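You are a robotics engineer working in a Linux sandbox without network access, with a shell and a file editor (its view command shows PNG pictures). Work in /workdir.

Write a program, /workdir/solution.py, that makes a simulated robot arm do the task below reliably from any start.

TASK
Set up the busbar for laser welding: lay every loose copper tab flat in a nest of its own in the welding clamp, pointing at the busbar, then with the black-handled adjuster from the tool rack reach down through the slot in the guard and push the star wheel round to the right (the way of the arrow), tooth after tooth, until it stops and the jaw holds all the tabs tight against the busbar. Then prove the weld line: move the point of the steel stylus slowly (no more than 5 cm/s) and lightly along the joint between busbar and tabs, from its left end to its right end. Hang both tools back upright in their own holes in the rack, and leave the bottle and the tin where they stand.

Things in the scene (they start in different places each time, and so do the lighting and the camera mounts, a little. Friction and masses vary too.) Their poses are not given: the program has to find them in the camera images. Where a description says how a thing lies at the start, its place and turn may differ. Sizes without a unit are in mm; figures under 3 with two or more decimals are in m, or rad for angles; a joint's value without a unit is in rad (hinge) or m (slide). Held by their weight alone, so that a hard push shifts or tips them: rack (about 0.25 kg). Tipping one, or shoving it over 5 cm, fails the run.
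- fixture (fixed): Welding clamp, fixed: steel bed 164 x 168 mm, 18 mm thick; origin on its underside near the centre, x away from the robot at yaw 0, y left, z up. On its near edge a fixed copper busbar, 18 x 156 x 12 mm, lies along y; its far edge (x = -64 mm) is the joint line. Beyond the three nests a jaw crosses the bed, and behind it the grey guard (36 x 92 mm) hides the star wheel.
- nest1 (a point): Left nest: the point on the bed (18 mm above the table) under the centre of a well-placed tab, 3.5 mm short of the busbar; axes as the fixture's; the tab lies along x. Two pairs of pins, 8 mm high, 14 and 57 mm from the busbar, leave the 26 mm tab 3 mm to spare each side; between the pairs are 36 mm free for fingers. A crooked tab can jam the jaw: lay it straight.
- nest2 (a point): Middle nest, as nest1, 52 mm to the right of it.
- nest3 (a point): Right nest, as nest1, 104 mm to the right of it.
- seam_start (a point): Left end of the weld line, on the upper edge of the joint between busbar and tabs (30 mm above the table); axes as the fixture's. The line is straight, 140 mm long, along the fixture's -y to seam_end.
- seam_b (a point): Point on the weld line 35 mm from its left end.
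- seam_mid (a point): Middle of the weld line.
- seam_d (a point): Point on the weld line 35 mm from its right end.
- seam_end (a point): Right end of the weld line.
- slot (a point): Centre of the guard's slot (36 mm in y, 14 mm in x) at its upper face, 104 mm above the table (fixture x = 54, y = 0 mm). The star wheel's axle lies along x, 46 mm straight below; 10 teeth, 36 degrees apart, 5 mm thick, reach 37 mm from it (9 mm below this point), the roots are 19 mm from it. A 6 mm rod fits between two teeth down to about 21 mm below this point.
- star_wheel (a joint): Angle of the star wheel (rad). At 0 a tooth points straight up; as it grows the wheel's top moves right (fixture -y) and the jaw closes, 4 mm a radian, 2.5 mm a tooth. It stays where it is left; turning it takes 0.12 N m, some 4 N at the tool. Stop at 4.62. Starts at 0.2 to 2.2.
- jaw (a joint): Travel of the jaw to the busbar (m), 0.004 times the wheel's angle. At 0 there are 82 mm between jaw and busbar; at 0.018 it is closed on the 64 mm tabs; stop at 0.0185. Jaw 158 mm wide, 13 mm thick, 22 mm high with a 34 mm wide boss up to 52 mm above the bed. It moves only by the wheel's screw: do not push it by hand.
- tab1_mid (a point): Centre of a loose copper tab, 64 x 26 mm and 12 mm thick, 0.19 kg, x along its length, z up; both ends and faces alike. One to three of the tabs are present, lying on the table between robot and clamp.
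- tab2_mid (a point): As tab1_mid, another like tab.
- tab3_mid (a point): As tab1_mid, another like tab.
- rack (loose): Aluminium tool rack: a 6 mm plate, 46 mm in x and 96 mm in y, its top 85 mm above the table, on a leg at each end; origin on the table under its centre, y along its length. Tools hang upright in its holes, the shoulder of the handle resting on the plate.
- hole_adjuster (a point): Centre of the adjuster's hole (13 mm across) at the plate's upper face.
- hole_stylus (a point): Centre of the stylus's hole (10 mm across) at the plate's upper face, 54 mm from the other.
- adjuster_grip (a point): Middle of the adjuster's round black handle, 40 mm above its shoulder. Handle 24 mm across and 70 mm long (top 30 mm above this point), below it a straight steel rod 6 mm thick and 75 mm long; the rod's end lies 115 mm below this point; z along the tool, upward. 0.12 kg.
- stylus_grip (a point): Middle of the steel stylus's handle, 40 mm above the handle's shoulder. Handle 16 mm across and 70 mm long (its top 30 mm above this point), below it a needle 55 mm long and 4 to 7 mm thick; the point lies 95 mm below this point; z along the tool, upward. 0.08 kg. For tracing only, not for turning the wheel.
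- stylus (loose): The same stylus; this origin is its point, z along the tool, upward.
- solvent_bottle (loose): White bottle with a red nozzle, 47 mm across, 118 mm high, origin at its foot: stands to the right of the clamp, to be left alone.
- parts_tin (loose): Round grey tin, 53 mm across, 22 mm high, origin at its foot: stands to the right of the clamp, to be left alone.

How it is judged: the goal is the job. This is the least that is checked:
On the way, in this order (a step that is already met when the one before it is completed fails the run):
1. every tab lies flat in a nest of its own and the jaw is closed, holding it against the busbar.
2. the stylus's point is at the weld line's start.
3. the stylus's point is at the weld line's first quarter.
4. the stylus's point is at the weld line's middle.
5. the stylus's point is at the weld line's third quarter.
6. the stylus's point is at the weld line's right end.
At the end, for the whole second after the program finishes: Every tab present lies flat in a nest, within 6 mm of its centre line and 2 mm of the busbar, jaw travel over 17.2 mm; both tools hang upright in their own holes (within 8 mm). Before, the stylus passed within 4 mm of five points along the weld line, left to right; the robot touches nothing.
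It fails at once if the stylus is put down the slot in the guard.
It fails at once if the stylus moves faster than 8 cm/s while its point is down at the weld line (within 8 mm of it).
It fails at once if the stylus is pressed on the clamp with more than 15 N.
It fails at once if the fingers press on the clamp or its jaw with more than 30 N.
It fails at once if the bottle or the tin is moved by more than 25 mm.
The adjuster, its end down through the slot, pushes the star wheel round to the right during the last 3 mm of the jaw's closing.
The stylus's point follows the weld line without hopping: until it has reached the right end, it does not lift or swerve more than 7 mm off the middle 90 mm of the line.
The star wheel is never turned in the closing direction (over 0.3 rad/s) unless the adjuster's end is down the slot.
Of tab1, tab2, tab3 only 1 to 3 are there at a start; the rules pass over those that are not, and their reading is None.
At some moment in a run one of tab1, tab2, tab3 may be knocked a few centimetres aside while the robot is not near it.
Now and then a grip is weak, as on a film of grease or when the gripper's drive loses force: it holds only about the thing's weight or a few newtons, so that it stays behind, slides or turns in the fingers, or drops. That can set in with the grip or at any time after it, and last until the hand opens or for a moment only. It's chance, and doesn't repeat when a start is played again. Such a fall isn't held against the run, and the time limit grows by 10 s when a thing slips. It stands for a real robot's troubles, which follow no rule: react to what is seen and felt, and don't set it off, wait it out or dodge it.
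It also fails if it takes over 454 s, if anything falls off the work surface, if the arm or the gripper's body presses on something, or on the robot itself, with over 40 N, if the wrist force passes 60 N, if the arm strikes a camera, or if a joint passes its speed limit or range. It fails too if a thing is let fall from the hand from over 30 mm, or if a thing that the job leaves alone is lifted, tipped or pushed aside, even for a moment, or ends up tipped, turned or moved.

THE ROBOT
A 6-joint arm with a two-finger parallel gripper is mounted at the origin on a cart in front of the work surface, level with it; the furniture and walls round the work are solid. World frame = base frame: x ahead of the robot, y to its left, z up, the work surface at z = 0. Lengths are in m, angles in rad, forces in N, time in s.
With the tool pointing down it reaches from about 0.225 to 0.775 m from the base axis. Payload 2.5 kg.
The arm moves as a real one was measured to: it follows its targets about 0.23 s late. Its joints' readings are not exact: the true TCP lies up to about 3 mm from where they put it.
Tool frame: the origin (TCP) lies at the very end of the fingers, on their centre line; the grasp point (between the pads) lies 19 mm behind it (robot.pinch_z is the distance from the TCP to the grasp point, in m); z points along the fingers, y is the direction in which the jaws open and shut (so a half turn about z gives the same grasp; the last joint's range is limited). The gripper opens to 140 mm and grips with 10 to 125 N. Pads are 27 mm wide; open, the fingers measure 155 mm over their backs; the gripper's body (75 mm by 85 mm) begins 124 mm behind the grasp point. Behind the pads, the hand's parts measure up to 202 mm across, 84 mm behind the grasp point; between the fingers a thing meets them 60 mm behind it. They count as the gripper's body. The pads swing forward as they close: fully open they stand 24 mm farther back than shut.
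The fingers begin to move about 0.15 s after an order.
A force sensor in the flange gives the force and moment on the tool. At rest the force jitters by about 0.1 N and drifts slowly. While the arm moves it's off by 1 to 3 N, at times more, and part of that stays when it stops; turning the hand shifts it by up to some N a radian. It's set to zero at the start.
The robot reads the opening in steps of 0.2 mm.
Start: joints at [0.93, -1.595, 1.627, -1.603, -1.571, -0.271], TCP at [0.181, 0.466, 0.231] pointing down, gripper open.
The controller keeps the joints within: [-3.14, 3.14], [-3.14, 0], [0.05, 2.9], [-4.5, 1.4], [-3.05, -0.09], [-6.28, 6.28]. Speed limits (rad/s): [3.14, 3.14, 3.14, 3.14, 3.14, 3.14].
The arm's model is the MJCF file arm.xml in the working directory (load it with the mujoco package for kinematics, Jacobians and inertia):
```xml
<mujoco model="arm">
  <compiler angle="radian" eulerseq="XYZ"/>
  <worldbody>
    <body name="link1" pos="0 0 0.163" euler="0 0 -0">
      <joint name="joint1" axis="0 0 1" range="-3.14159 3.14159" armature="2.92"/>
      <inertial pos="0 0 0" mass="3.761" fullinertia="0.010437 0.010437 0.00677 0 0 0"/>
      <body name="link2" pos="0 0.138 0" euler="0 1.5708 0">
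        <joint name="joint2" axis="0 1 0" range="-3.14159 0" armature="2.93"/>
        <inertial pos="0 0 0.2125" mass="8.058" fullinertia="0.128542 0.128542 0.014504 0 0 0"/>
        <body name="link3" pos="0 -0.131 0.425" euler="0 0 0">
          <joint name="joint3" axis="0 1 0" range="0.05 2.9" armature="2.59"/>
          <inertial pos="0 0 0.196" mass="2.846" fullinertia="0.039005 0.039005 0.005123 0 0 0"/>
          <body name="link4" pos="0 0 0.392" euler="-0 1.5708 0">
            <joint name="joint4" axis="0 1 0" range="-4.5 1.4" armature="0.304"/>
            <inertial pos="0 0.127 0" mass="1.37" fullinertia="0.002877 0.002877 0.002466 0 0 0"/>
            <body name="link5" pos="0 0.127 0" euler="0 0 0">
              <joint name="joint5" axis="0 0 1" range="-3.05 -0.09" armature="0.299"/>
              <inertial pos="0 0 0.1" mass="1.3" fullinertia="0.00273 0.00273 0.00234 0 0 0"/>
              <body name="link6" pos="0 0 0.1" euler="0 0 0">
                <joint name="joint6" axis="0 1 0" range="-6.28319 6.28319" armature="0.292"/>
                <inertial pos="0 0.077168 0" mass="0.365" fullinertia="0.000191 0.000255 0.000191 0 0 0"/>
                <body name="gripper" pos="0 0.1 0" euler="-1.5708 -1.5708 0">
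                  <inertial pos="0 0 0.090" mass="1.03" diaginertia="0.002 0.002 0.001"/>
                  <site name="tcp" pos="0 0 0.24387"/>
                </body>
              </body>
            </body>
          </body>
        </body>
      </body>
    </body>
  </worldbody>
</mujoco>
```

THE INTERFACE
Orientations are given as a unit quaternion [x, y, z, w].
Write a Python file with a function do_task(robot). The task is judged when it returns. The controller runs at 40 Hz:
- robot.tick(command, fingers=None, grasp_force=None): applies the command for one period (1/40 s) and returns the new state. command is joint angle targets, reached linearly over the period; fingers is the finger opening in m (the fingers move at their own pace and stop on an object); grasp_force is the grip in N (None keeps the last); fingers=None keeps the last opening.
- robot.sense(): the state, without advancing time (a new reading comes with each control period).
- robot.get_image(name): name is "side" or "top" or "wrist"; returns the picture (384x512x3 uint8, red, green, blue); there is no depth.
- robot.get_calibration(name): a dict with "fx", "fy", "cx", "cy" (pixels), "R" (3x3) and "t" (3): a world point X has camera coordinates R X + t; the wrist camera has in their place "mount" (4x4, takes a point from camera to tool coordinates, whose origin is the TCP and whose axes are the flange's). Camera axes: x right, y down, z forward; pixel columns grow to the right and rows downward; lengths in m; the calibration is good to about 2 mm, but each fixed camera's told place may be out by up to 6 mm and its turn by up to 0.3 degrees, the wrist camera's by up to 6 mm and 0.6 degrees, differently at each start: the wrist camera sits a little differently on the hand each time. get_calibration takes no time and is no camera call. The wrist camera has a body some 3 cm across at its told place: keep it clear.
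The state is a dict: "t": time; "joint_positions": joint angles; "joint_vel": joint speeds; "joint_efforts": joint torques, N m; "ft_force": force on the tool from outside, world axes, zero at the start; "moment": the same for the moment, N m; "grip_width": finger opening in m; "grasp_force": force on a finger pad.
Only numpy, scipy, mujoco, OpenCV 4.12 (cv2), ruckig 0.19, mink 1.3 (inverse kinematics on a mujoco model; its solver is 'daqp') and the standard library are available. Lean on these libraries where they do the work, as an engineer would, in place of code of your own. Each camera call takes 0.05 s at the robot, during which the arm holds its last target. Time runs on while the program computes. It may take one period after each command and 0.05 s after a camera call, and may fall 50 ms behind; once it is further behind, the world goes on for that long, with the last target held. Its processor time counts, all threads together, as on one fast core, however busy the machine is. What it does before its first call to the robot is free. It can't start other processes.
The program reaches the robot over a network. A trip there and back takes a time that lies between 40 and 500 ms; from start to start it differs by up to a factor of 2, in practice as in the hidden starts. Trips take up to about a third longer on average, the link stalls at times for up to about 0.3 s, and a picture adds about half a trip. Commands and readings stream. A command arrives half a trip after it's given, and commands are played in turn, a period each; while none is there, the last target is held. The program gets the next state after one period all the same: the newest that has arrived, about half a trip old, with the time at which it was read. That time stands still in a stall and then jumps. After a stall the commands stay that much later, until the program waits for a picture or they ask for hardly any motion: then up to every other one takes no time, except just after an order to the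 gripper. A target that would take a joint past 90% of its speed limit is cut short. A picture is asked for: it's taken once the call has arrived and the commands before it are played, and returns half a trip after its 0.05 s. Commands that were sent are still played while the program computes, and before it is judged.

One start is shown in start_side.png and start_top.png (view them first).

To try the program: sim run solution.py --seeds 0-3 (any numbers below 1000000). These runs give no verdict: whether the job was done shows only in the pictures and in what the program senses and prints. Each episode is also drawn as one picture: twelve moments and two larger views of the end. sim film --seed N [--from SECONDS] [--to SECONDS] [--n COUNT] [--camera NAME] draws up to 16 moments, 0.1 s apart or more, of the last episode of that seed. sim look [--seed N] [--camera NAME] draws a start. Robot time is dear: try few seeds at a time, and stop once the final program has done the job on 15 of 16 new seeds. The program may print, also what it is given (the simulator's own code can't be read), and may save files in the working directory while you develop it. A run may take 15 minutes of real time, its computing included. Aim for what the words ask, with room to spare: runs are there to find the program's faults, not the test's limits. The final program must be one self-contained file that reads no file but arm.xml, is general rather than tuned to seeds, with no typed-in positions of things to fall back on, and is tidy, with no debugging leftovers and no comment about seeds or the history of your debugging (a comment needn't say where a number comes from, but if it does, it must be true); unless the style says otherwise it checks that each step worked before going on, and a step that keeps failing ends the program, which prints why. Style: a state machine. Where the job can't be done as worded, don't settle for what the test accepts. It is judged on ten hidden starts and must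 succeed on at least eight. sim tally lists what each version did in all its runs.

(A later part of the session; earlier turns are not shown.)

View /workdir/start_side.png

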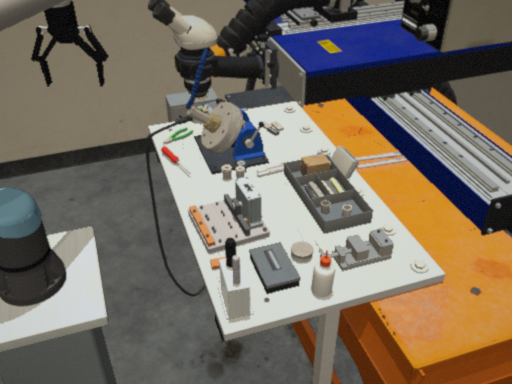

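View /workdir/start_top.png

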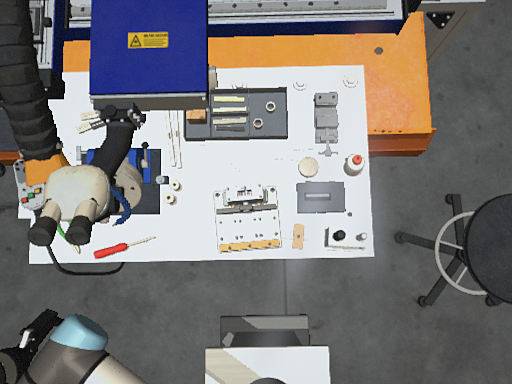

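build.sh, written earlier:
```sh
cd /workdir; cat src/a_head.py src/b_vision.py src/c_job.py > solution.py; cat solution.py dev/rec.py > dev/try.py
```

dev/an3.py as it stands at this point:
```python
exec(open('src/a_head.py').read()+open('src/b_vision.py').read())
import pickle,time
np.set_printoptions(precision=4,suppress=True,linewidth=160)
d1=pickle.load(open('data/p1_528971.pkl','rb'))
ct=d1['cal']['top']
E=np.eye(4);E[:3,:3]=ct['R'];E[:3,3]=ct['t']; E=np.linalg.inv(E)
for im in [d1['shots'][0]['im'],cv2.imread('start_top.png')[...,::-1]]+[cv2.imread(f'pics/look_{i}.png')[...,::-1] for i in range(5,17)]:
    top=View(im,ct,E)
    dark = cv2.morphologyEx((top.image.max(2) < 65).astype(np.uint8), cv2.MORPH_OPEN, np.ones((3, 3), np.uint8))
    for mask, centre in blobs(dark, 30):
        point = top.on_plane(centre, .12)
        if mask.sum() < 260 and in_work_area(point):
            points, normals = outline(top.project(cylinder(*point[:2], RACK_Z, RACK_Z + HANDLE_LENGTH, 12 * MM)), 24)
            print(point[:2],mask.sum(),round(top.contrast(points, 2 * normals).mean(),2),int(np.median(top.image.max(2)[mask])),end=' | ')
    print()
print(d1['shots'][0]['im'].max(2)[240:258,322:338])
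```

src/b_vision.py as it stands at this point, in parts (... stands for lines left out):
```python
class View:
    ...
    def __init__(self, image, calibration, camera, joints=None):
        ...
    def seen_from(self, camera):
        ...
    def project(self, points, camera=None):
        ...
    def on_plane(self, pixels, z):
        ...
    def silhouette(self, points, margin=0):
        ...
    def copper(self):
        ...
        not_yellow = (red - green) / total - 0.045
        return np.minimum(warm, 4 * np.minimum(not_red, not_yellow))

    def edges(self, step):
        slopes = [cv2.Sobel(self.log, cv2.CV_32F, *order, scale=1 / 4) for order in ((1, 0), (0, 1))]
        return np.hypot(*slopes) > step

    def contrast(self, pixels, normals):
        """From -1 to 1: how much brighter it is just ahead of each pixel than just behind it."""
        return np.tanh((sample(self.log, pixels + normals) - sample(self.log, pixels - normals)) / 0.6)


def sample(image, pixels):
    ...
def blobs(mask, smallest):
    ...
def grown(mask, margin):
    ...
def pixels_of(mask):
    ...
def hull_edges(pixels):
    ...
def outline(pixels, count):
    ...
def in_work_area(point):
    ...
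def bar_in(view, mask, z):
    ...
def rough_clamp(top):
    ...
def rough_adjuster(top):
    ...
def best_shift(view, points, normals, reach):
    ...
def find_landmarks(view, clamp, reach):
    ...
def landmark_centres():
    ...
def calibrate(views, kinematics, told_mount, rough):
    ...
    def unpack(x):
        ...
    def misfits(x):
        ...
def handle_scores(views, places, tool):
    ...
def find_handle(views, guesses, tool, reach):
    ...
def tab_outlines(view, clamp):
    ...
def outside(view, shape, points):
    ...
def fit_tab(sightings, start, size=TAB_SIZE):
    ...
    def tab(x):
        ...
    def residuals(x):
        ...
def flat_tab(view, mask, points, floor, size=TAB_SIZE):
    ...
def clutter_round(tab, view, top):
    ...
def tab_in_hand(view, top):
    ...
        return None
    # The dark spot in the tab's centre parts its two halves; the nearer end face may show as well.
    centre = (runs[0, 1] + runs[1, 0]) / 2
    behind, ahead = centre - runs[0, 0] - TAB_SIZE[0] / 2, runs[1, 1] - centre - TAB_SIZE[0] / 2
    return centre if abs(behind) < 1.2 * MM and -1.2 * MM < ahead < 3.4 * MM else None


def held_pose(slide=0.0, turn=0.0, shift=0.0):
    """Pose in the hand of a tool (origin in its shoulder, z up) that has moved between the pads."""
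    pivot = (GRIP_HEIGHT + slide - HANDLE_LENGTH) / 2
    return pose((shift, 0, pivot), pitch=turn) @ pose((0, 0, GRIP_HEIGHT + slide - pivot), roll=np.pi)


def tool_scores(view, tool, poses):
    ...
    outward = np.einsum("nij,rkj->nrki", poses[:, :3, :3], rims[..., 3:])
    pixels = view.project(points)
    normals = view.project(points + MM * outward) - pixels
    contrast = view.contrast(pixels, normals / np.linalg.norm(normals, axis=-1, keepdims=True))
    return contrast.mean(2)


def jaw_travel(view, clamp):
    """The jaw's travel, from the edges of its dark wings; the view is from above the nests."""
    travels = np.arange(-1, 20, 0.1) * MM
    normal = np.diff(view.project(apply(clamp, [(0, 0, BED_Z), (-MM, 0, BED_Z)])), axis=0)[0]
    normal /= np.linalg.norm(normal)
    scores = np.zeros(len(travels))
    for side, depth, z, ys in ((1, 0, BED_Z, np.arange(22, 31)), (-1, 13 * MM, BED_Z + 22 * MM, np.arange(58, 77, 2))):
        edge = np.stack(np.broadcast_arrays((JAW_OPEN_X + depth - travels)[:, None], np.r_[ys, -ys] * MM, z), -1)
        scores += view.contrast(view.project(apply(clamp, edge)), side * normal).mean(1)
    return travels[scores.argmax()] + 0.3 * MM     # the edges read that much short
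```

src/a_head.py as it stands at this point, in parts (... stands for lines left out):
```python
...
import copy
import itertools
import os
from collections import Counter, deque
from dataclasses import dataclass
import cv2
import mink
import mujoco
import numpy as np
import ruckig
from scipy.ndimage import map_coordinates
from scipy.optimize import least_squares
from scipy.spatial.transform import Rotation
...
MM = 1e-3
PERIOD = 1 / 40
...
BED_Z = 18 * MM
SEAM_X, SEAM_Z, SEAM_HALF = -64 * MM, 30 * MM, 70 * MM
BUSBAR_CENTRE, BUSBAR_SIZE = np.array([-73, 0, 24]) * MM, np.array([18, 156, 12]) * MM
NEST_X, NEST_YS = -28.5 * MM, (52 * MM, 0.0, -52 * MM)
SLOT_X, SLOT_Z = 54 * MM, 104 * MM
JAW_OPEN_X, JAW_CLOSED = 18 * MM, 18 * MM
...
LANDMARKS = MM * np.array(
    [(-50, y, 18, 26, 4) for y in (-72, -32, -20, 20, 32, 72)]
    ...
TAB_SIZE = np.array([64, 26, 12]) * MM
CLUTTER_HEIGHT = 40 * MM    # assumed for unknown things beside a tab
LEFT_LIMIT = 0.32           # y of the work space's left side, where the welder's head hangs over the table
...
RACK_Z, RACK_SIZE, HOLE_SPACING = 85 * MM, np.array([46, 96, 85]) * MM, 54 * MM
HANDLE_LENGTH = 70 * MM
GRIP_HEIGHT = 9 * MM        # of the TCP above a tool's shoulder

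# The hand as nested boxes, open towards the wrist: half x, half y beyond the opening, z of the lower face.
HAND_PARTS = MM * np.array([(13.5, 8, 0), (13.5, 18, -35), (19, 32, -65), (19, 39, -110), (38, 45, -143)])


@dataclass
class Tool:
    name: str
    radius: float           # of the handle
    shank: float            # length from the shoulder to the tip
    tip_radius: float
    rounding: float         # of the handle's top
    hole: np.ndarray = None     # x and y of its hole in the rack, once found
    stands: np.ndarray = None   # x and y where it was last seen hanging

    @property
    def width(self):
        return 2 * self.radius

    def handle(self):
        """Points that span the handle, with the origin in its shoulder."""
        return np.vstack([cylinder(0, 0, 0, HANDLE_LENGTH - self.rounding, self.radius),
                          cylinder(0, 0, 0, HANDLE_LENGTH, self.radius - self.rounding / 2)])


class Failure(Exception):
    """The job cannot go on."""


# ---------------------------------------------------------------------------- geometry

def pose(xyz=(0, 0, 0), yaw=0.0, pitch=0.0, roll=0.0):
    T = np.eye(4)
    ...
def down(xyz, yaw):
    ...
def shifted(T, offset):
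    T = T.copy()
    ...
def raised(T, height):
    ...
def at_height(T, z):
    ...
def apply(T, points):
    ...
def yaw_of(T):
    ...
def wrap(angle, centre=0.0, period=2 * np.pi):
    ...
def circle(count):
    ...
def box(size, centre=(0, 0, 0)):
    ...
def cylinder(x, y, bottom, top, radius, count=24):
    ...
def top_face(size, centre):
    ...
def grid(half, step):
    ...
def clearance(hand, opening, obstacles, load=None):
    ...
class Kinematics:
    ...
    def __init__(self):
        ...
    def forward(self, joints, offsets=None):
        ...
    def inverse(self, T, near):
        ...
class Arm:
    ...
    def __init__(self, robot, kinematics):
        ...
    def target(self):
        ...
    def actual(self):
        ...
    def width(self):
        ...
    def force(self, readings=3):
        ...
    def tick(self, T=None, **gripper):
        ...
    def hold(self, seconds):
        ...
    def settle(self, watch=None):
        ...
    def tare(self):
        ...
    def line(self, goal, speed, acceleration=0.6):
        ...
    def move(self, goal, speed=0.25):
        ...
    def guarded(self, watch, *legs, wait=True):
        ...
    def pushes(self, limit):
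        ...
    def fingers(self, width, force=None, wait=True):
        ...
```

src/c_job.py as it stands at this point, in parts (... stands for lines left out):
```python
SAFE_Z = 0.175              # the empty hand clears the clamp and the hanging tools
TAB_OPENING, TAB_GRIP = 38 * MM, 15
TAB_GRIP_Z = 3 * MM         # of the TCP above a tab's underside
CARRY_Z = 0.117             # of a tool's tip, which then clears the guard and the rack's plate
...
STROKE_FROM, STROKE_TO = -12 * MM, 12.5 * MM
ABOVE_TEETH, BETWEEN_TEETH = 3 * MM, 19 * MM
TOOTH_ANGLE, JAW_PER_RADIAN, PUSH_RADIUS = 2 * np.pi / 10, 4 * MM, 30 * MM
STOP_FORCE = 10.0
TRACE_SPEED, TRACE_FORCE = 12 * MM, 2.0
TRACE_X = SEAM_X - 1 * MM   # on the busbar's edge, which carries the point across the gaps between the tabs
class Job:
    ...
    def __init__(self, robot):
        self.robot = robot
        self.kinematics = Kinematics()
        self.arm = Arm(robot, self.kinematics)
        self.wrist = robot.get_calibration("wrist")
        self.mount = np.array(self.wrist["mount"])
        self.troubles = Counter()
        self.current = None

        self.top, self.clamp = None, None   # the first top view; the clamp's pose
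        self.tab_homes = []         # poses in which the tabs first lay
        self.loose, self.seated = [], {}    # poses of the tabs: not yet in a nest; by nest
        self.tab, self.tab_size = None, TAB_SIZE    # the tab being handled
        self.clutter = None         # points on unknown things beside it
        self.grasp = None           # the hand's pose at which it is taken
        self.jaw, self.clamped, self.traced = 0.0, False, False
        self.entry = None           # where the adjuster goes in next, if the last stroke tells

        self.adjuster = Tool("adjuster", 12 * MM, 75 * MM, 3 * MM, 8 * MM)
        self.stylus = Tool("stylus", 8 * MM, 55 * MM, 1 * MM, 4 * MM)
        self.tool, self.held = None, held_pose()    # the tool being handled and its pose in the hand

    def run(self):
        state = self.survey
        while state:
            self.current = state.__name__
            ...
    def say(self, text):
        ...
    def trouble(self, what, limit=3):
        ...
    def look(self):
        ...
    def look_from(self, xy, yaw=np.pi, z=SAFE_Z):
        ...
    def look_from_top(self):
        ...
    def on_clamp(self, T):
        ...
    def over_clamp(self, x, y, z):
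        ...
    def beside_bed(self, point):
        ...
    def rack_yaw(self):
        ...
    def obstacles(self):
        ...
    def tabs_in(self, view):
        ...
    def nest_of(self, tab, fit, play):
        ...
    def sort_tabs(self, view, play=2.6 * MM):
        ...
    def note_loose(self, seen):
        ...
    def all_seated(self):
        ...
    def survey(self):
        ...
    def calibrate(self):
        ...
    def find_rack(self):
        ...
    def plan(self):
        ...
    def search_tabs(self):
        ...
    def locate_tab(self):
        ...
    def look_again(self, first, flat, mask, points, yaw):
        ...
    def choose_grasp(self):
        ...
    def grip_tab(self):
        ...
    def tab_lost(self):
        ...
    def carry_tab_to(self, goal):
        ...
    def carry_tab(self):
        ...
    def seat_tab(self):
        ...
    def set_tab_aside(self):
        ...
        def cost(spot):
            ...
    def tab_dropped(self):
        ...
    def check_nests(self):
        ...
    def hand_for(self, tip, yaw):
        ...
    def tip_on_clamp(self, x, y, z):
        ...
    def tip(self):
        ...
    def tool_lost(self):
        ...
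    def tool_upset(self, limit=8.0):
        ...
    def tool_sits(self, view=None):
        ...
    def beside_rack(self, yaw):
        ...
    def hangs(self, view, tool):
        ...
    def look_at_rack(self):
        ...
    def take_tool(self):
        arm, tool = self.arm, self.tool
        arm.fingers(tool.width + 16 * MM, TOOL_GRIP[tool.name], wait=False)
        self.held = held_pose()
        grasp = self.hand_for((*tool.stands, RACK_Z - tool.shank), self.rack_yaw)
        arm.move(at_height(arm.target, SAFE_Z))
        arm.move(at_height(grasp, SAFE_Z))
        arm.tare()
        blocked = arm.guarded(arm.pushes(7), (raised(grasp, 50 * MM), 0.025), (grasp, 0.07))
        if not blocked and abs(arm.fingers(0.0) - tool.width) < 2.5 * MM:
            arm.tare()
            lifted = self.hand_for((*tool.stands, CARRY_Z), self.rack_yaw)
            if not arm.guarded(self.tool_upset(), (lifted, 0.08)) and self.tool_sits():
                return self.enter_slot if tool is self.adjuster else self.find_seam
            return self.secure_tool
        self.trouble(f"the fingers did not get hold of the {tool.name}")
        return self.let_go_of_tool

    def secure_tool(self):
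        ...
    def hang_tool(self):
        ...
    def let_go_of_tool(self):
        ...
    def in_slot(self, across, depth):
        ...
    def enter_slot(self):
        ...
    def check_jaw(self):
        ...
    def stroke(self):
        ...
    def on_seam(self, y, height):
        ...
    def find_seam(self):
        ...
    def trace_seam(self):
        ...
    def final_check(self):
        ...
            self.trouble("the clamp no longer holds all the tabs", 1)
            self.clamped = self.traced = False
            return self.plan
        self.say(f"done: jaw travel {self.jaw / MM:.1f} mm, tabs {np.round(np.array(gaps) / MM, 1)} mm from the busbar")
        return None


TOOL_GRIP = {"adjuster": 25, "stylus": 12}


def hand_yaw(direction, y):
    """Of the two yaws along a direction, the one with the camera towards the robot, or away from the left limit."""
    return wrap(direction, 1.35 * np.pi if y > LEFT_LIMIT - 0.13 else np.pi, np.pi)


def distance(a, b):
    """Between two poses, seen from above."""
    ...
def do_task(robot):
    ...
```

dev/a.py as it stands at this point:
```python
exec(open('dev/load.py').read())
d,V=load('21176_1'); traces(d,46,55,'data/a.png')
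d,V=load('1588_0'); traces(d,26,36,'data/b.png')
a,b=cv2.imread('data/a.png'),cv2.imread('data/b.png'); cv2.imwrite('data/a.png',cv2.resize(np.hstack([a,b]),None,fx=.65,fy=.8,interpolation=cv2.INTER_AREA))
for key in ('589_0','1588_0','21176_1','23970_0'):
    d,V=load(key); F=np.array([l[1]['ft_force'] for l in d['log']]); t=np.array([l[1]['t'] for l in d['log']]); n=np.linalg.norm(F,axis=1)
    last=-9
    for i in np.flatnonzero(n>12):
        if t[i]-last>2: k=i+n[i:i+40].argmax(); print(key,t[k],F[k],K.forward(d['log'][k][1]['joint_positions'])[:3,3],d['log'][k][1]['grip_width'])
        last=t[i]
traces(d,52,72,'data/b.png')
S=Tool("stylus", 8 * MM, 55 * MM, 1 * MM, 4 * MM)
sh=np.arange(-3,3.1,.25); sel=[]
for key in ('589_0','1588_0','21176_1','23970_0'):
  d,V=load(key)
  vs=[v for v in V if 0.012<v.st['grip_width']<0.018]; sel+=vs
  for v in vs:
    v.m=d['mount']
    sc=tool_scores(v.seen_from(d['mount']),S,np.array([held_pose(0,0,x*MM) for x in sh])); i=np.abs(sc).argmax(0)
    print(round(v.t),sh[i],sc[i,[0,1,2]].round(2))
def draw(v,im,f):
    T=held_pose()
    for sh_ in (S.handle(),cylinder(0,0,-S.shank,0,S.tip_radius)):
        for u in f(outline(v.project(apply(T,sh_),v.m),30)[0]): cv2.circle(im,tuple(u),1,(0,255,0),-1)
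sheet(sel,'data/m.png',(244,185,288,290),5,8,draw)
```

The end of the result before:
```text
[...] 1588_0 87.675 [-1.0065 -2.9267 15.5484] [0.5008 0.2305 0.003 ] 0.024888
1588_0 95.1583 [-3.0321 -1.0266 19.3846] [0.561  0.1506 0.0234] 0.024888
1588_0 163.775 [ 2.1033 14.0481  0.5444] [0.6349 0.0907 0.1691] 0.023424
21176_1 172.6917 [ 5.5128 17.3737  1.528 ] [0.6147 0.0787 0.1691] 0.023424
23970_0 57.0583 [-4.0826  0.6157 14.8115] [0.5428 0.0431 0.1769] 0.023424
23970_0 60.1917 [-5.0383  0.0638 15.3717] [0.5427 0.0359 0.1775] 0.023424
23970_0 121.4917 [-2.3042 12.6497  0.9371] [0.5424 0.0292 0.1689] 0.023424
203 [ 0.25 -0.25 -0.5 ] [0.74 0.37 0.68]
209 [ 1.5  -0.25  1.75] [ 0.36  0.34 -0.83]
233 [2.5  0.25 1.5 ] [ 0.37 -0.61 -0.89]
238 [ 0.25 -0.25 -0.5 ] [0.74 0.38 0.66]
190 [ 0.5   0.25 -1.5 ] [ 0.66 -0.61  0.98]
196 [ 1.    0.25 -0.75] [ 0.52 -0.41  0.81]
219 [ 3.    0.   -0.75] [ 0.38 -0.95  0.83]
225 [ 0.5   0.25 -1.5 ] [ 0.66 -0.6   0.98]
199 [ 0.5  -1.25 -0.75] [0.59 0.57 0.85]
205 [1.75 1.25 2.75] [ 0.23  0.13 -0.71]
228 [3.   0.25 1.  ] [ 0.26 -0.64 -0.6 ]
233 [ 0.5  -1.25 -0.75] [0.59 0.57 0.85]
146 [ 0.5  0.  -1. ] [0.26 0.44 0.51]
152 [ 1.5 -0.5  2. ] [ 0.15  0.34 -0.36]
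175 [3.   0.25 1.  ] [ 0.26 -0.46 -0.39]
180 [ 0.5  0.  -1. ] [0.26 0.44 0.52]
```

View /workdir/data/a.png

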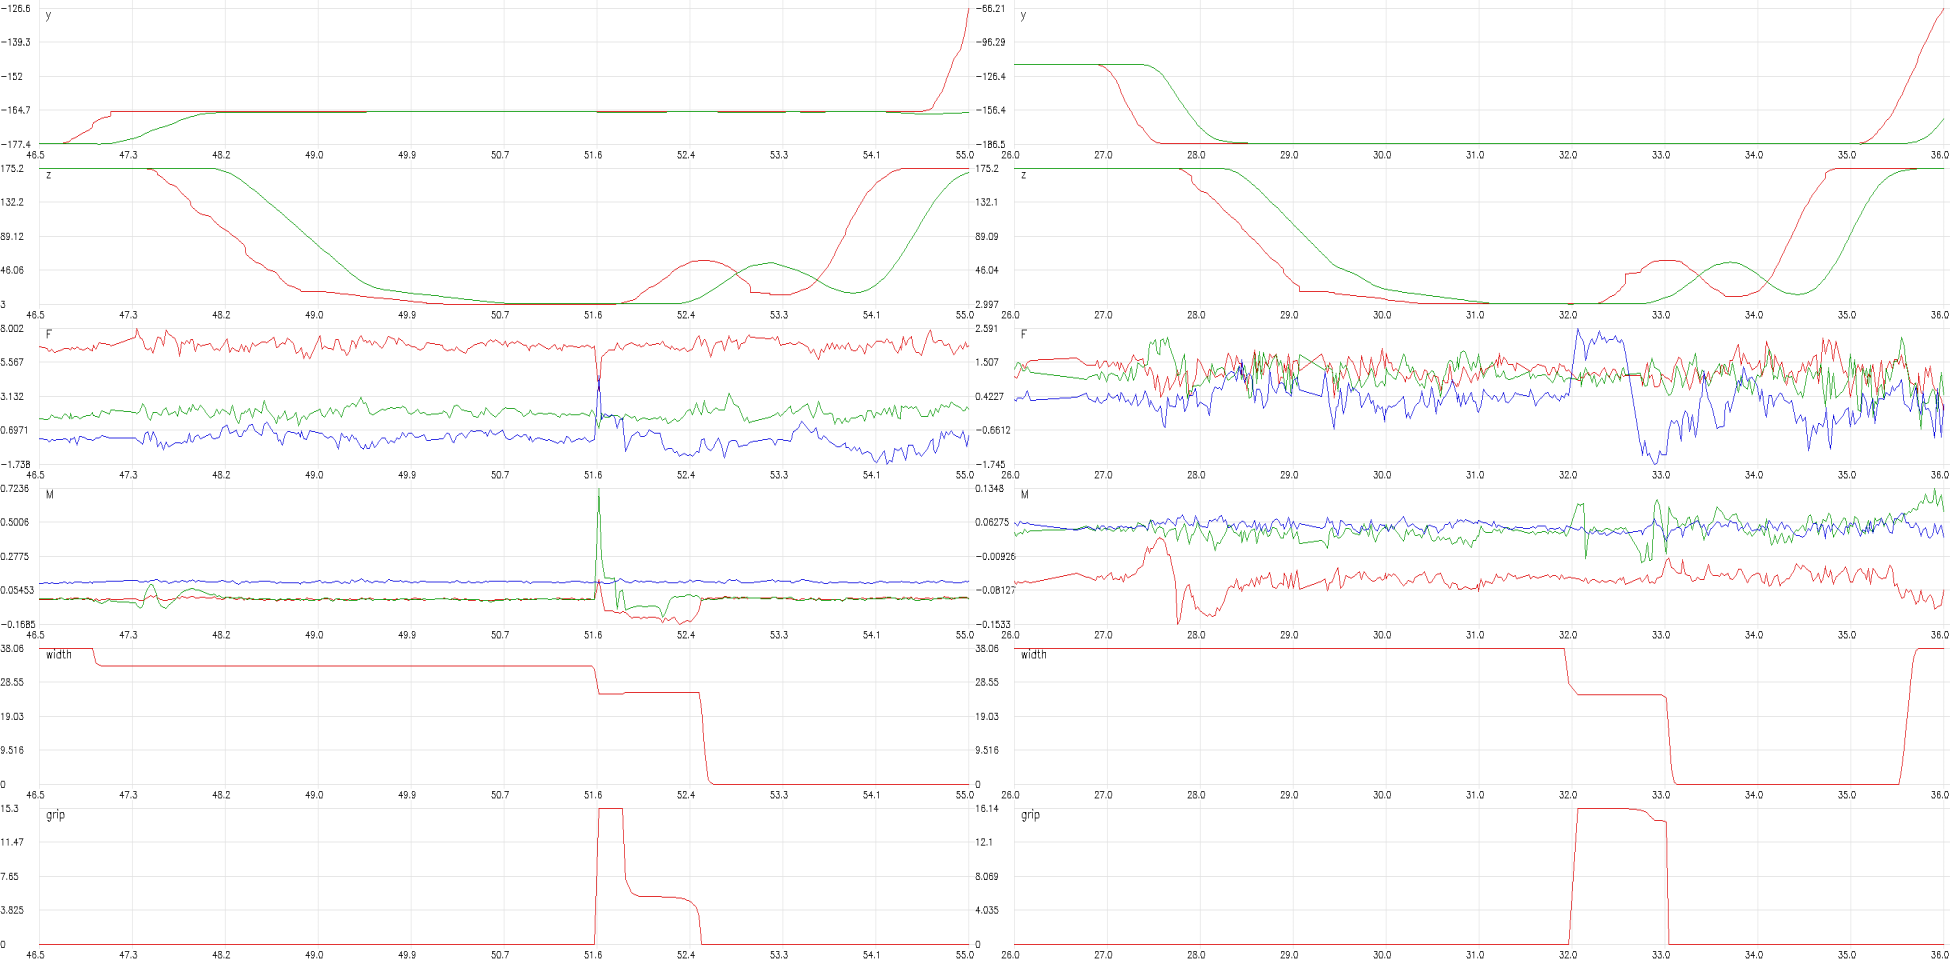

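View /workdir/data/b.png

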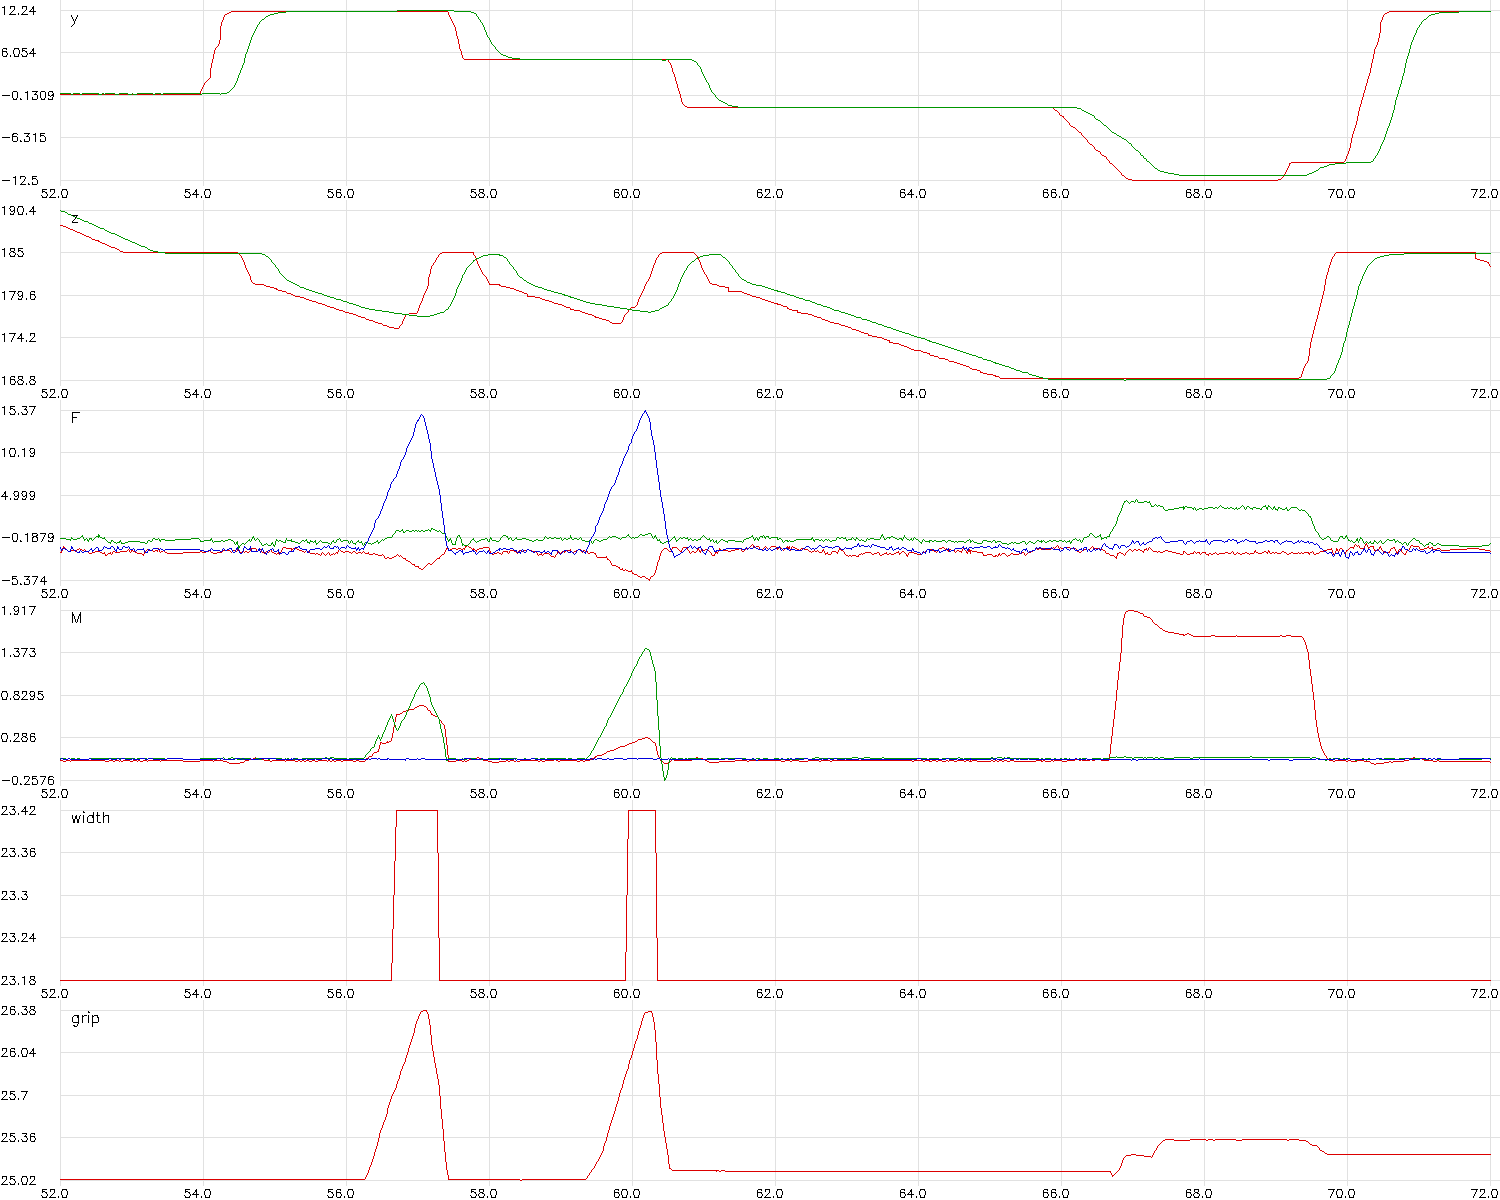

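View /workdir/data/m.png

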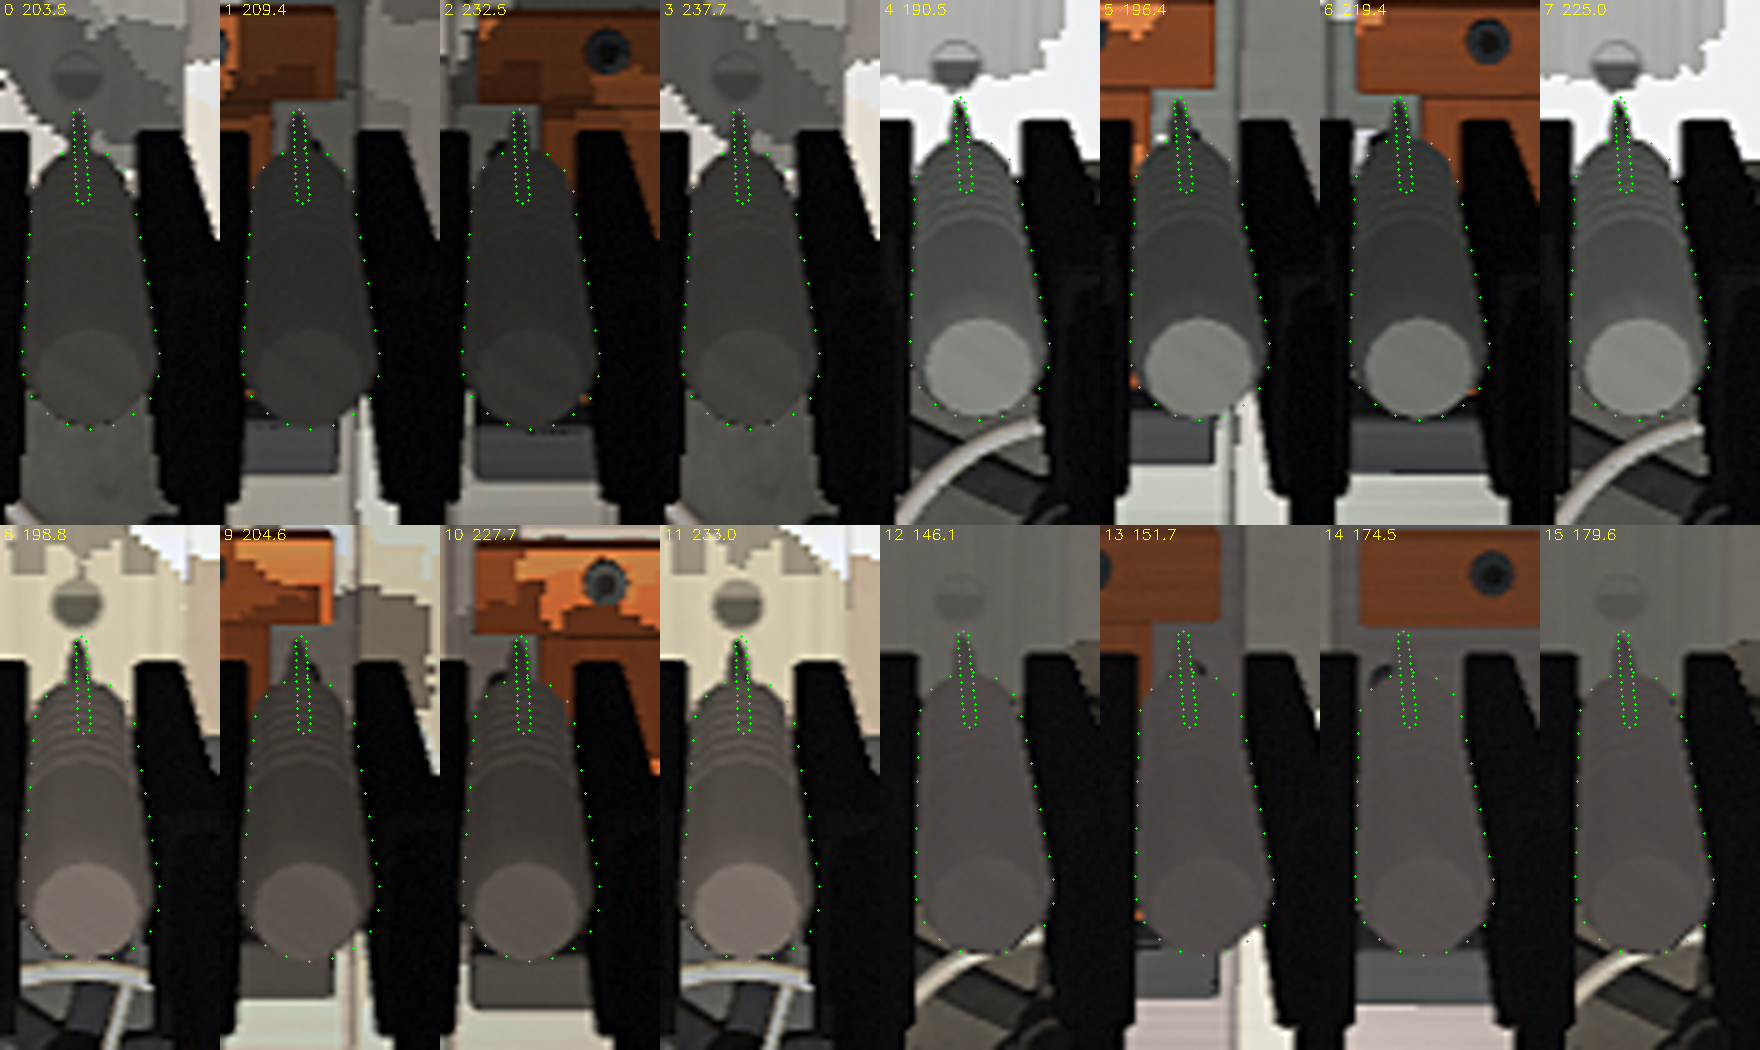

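```bash
cd /workdir; python3 - <<'E'
s=open('src/b_vision.py').read()
a=s.index("def held_pose"); b=s.index("def jaw_travel")
s=s[:a]+'''def held_poses(slides, turns, shifts):
    """Poses in the hand of a tool (origin in its shoulder, z up) that has moved between the pads."""
    slide, turn, shift = (values.ravel() for values in np.meshgrid(slides, turns, shifts))
    pivot = (GRIP_HEIGHT + slide - HANDLE_LENGTH) / 2
    lever = GRIP_HEIGHT + slide - pivot
    poses = np.tile(np.eye(4), (len(slide), 1, 1))
    poses[:, :3, :3] = Rotation.from_euler("YX", np.c_[turn, np.full_like(turn, np.pi)]).as_matrix()
    poses[:, 0, 3], poses[:, 2, 3] = shift + lever * np.sin(turn), pivot + lever * np.cos(turn)
    return poses


AS_GRIPPED = held_poses(0.0, 0.0, 0.0)[0]


def tool_scores(view, tool, poses):
    """For each pose in the hand, how well the view shows the tool's edges there.

    The view's camera is given in the tool frame.
    """
    scores = np.zeros(len(poses))
    for side, span, radius, z, brighter, darker in tool.rims:
        angles = np.linspace(-span, span, 9)
        outward = side * np.c_[np.cos(angles), np.sin(angles), np.zeros(9)]
        turned = np.einsum("nij,kj->nki", poses[:, :3, :3], outward)
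        points = radius * turned + (poses[:, :3, 3] + z * poses[:, :3, 2])[:, None]
        pixels = view.project(points)
        normals = view.project(points + MM * turned) - pixels
        contrast = view.contrast(pixels, normals / np.linalg.norm(normals, axis=-1, keepdims=True), tool.faintness)
        scores += np.maximum(brighter * contrast, -darker * contrast).mean(1)
    return scores / sum(max(rim[4:]) for rim in tool.rims)


'''+s[b:]
s=s.replace("def contrast(self, pixels, normals):","def contrast(self, pixels, normals, step=0.6):").replace("pixels - normals)) / 0.6)","pixels - normals)) / step)")
open('src/b_vision.py','w').write(s)
s=open('src/a_head.py').read()
a=s.index("@dataclass"); b=s.index("    hole: np.ndarray")
s=s[:a]+'''@dataclass
class Tool:
    name: str
    radius: float           # of the handle
    rounding: float         # of the handle's top
    shank: float            # length from the shoulder to the tip
    grip: float             # force
    faintness: float        # step in log brightness that counts as a clear edge
    # Arcs that the wrist camera sees of the held tool: the side they face, half their angle, radius,
    # height above the shoulder, and their weight if it is brighter outside them and if it is darker.
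    rims: tuple
'''+s[b:]
s=s.replace('''class Failure(''','''ADJUSTER = Tool("adjuster", 12 * MM, 8 * MM, 75 * MM, 25, 0.6, (
    (1, 0.8, 11.4 * MM, 0, 1, -1), (-1, 0.8, 11.6 * MM, 62 * MM, 1, -1), (1, 1.4, 3 * MM, -72 * MM, 0.7, 0.2)))
STYLUS = Tool("stylus", 8 * MM, 4 * MM, 55 * MM, 12, 0.25, (
    (1, 0.9, 7.8 * MM, 0, 0.7, 0.2), (-1, 1.2, 7.7 * MM, 67 * MM, 1, 1), (1, 1.2, 6.5 * MM, 70 * MM, -1, 1),
    (1, 1.5, 1.4 * MM, -50 * MM, 0.7, 0.1)))


class Failure(''')
open('src/a_head.py','w').write(s)
s=open('src/c_job.py').read()
s=s.replace('''        self.adjuster = Tool("adjuster", 12 * MM, 75 * MM, 3 * MM, 8 * MM)
        self.stylus = Tool("stylus", 8 * MM, 55 * MM, 1 * MM, 4 * MM)
''','''        self.adjuster, self.stylus = copy.copy(ADJUSTER), copy.copy(STYLUS)
''').replace("held_pose()","AS_GRIPPED").replace("TOOL_GRIP[tool.name]","tool.grip").replace('''TOOL_GRIP = {"adjuster": 25, "stylus": 12}


''','')
open('src/c_job.py','w').write(s)
E
sh dev/build.sh; cat > dev/a.py <<'E'
exec(open('dev/load.py').read())
d,V=load('589_0'); traces(d,42,58,'data/a.png'); sheet([v for v in V if 38<v.t<60],'data/m.png',(176,100,336,300),3,4)
print([tab_in_hand(v.seen_from(d['mount']),-0.009) for v in V if v.state=='carry_tab'])
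ax=(np.arange(-16,57,2)*MM,np.arange(-.5,.51,.01),np.array([-1,0,1])*MM)
P=held_poses(*ax); G=np.stack([g.ravel() for g in np.meshgrid(*ax)],1)*[1000,1,1000]
N=held_poses(np.array([-1,0,1])*MM,[-.006,0,.006],np.array([-.5,0,.5])*MM)
for key in ('589_0','1588_0','21176_1','23970_0'):
  d,V=load(key)
  for tool in (STYLUS,ADJUSTER):
   vs=[v for v in V if abs(v.st['grip_width']-tool.width)<0.002 and v.state not in('carry_tab',)]
   for v in vs[:4]:
    t0=time.time(); w=v.seen_from(d['mount']); sc=tool_scores(w,tool,P); far=(np.abs(G[:,0])>5)|(np.abs(G[:,1])>.025)
    print(tool.name,round(v.t),'near %.2f'%tool_scores(w,tool,N).max(),'best %.2f'%sc.max(),G[sc.argmax()],'far %.2f'%sc[far].max(),G[far][sc[far].argmax()],round(time.time()-t0,2))
E
python3 dev/a.py
```

View /workdir/data/a.png

View /workdir/data/m.png

```text
[np.float64(0.00030000000000065825), np.float64(0.0018000000000006793), np.float64(0.00030000000000065825)]
stylus 203 near 0.71 best 0.70 [ 2.    0.01 -1.  ] far 0.56 [-6.   -0.01  1.  ] 0.16
stylus 209 near 0.69 best 0.70 [ 2.  0. -1.] far 0.60 [-6.  0.  1.] 0.15
stylus 233 near 0.71 best 0.70 [-4.  0.  1.] far 0.59 [-6.   -0.02  1.  ] 0.15
stylus 238 near 0.71 best 0.71 [ 2.  0. -1.] far 0.57 [-6.   -0.01  1.  ] 0.15
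adjuster 95 near 0.85 best 0.86 [ 2.    0.01 -1.  ] far 0.72 [-4.   -0.03  1.  ] 0.11
adjuster 99 near 0.78 best 0.79 [ 2.    0.02 -1.  ] far 0.78 [ 2.    0.03 -1.  ] 0.11
adjuster 103 near 0.84 best 0.84 [ 2.    0.01 -1.  ] far 0.68 [ 2.    0.03 -1.  ] 0.11
adjuster 115 near 0.87 best 0.87 [ 2.    0.01 -1.  ] far 0.72 [ 2.    0.03 -1.  ] 0.11
stylus 190 near 0.80 best 0.84 [-6.   -0.01  1.  ] far 0.84 [-6.   -0.01  1.  ] 0.15
stylus 196 near 0.85 best 0.86 [ 2.  0. -1.] far 0.78 [-6.   -0.01  1.  ] 0.15
stylus 219 near 0.87 best 0.85 [-2.  0.  0.] far 0.75 [-6.   -0.02  1.  ] 0.15
stylus 225 near 0.79 best 0.83 [-6.   -0.01  1.  ] far 0.83 [-6.   -0.01  1.  ] 0.15
adjuster 109 near 0.95 best 0.96 [ 2.    0.01 -1.  ] far 0.79 [-4.   -0.03  1.  ] 0.11
adjuster 114 near 0.85 best 0.85 [ 2.    0.01 -1.  ] far 0.71 [ 2.    0.03 -1.  ] 0.11
adjuster 118 near 0.87 best 0.87 [ 2.    0.01 -1.  ] far 0.71 [ 2.    0.03 -1.  ] 0.11
adjuster 130 near 0.90 best 0.90 [ 2.    0.01 -1.  ] far 0.73 [ 2.    0.03 -1.  ] 0.11
stylus 199 near 0.81 best 0.82 [ 2.  0. -1.] far 0.71 [-6.  0.  1.] 0.15
stylus 205 near 0.69 best 0.69 [ 2.  0. -1.] far 0.68 [4.   0.11 1.  ] 0.15
stylus 228 near 0.66 best 0.65 [6.   0.11 0.  ] far 0.65 [6.   0.11 0.  ] 0.15
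stylus 233 near 0.79 best 0.82 [-4.  0.  1.] far 0.71 [-6.  0.  1.] 0.15
adjuster 107 near 0.83 best 0.83 [ 0.    0.01 -1.  ] far 0.69 [-4.   -0.03  1.  ] 0.11
adjuster 111 near 0.75 best 0.73 [ 2.    0.02 -1.  ] far 0.66 [ 2.    0.03 -1.  ] 0.11
adjuster 115 near 0.82 best 0.80 [ 2.    0.01 -1.  ] far 0.69 [-4.   -0.03  1.  ] 0.11
adjuster 126 near 0.83 best 0.78 [ 0.    0.01 -1.  ] far 0.66 [4.  0.3 1. ] 0.11
stylus 146 near 0.58 best 0.57 [-6.  0.  1.] far 0.57 [-6.  0.  1.] 0.15
stylus 152 near 0.39 best 0.43 [0.  0.3 1. ] far 0.43 [0.  0.3 1. ] 0.15
stylus 175 near 0.42 best 0.43 [8.  0.2 1. ] far 0.43 [8.  0.2 1. ] 0.15
stylus 180 near 0.59 best 0.57 [-6.  0.  1.] far 0.57 [-6.  0.  1.] 0.15
adjuster 47 near 0.83 best 0.83 [ 2.    0.01 -1.  ] far 0.69 [ 2.    0.03 -1.  ] 0.12
adjuster 51 near 0.75 best 0.75 [0.   0.01 0.  ] far 0.70 [ 2.    0.03 -1.  ] 0.12
adjuster 54 near 0.77 best 0.77 [ 2.    0.01 -1.  ] far 0.69 [ 2.    0.03 -1.  ] 0.12
adjuster 72 near 0.77 best 0.77 [ 2.    0.01 -1.  ] far 0.69 [ 2.    0.03 -1.  ] 0.11
```

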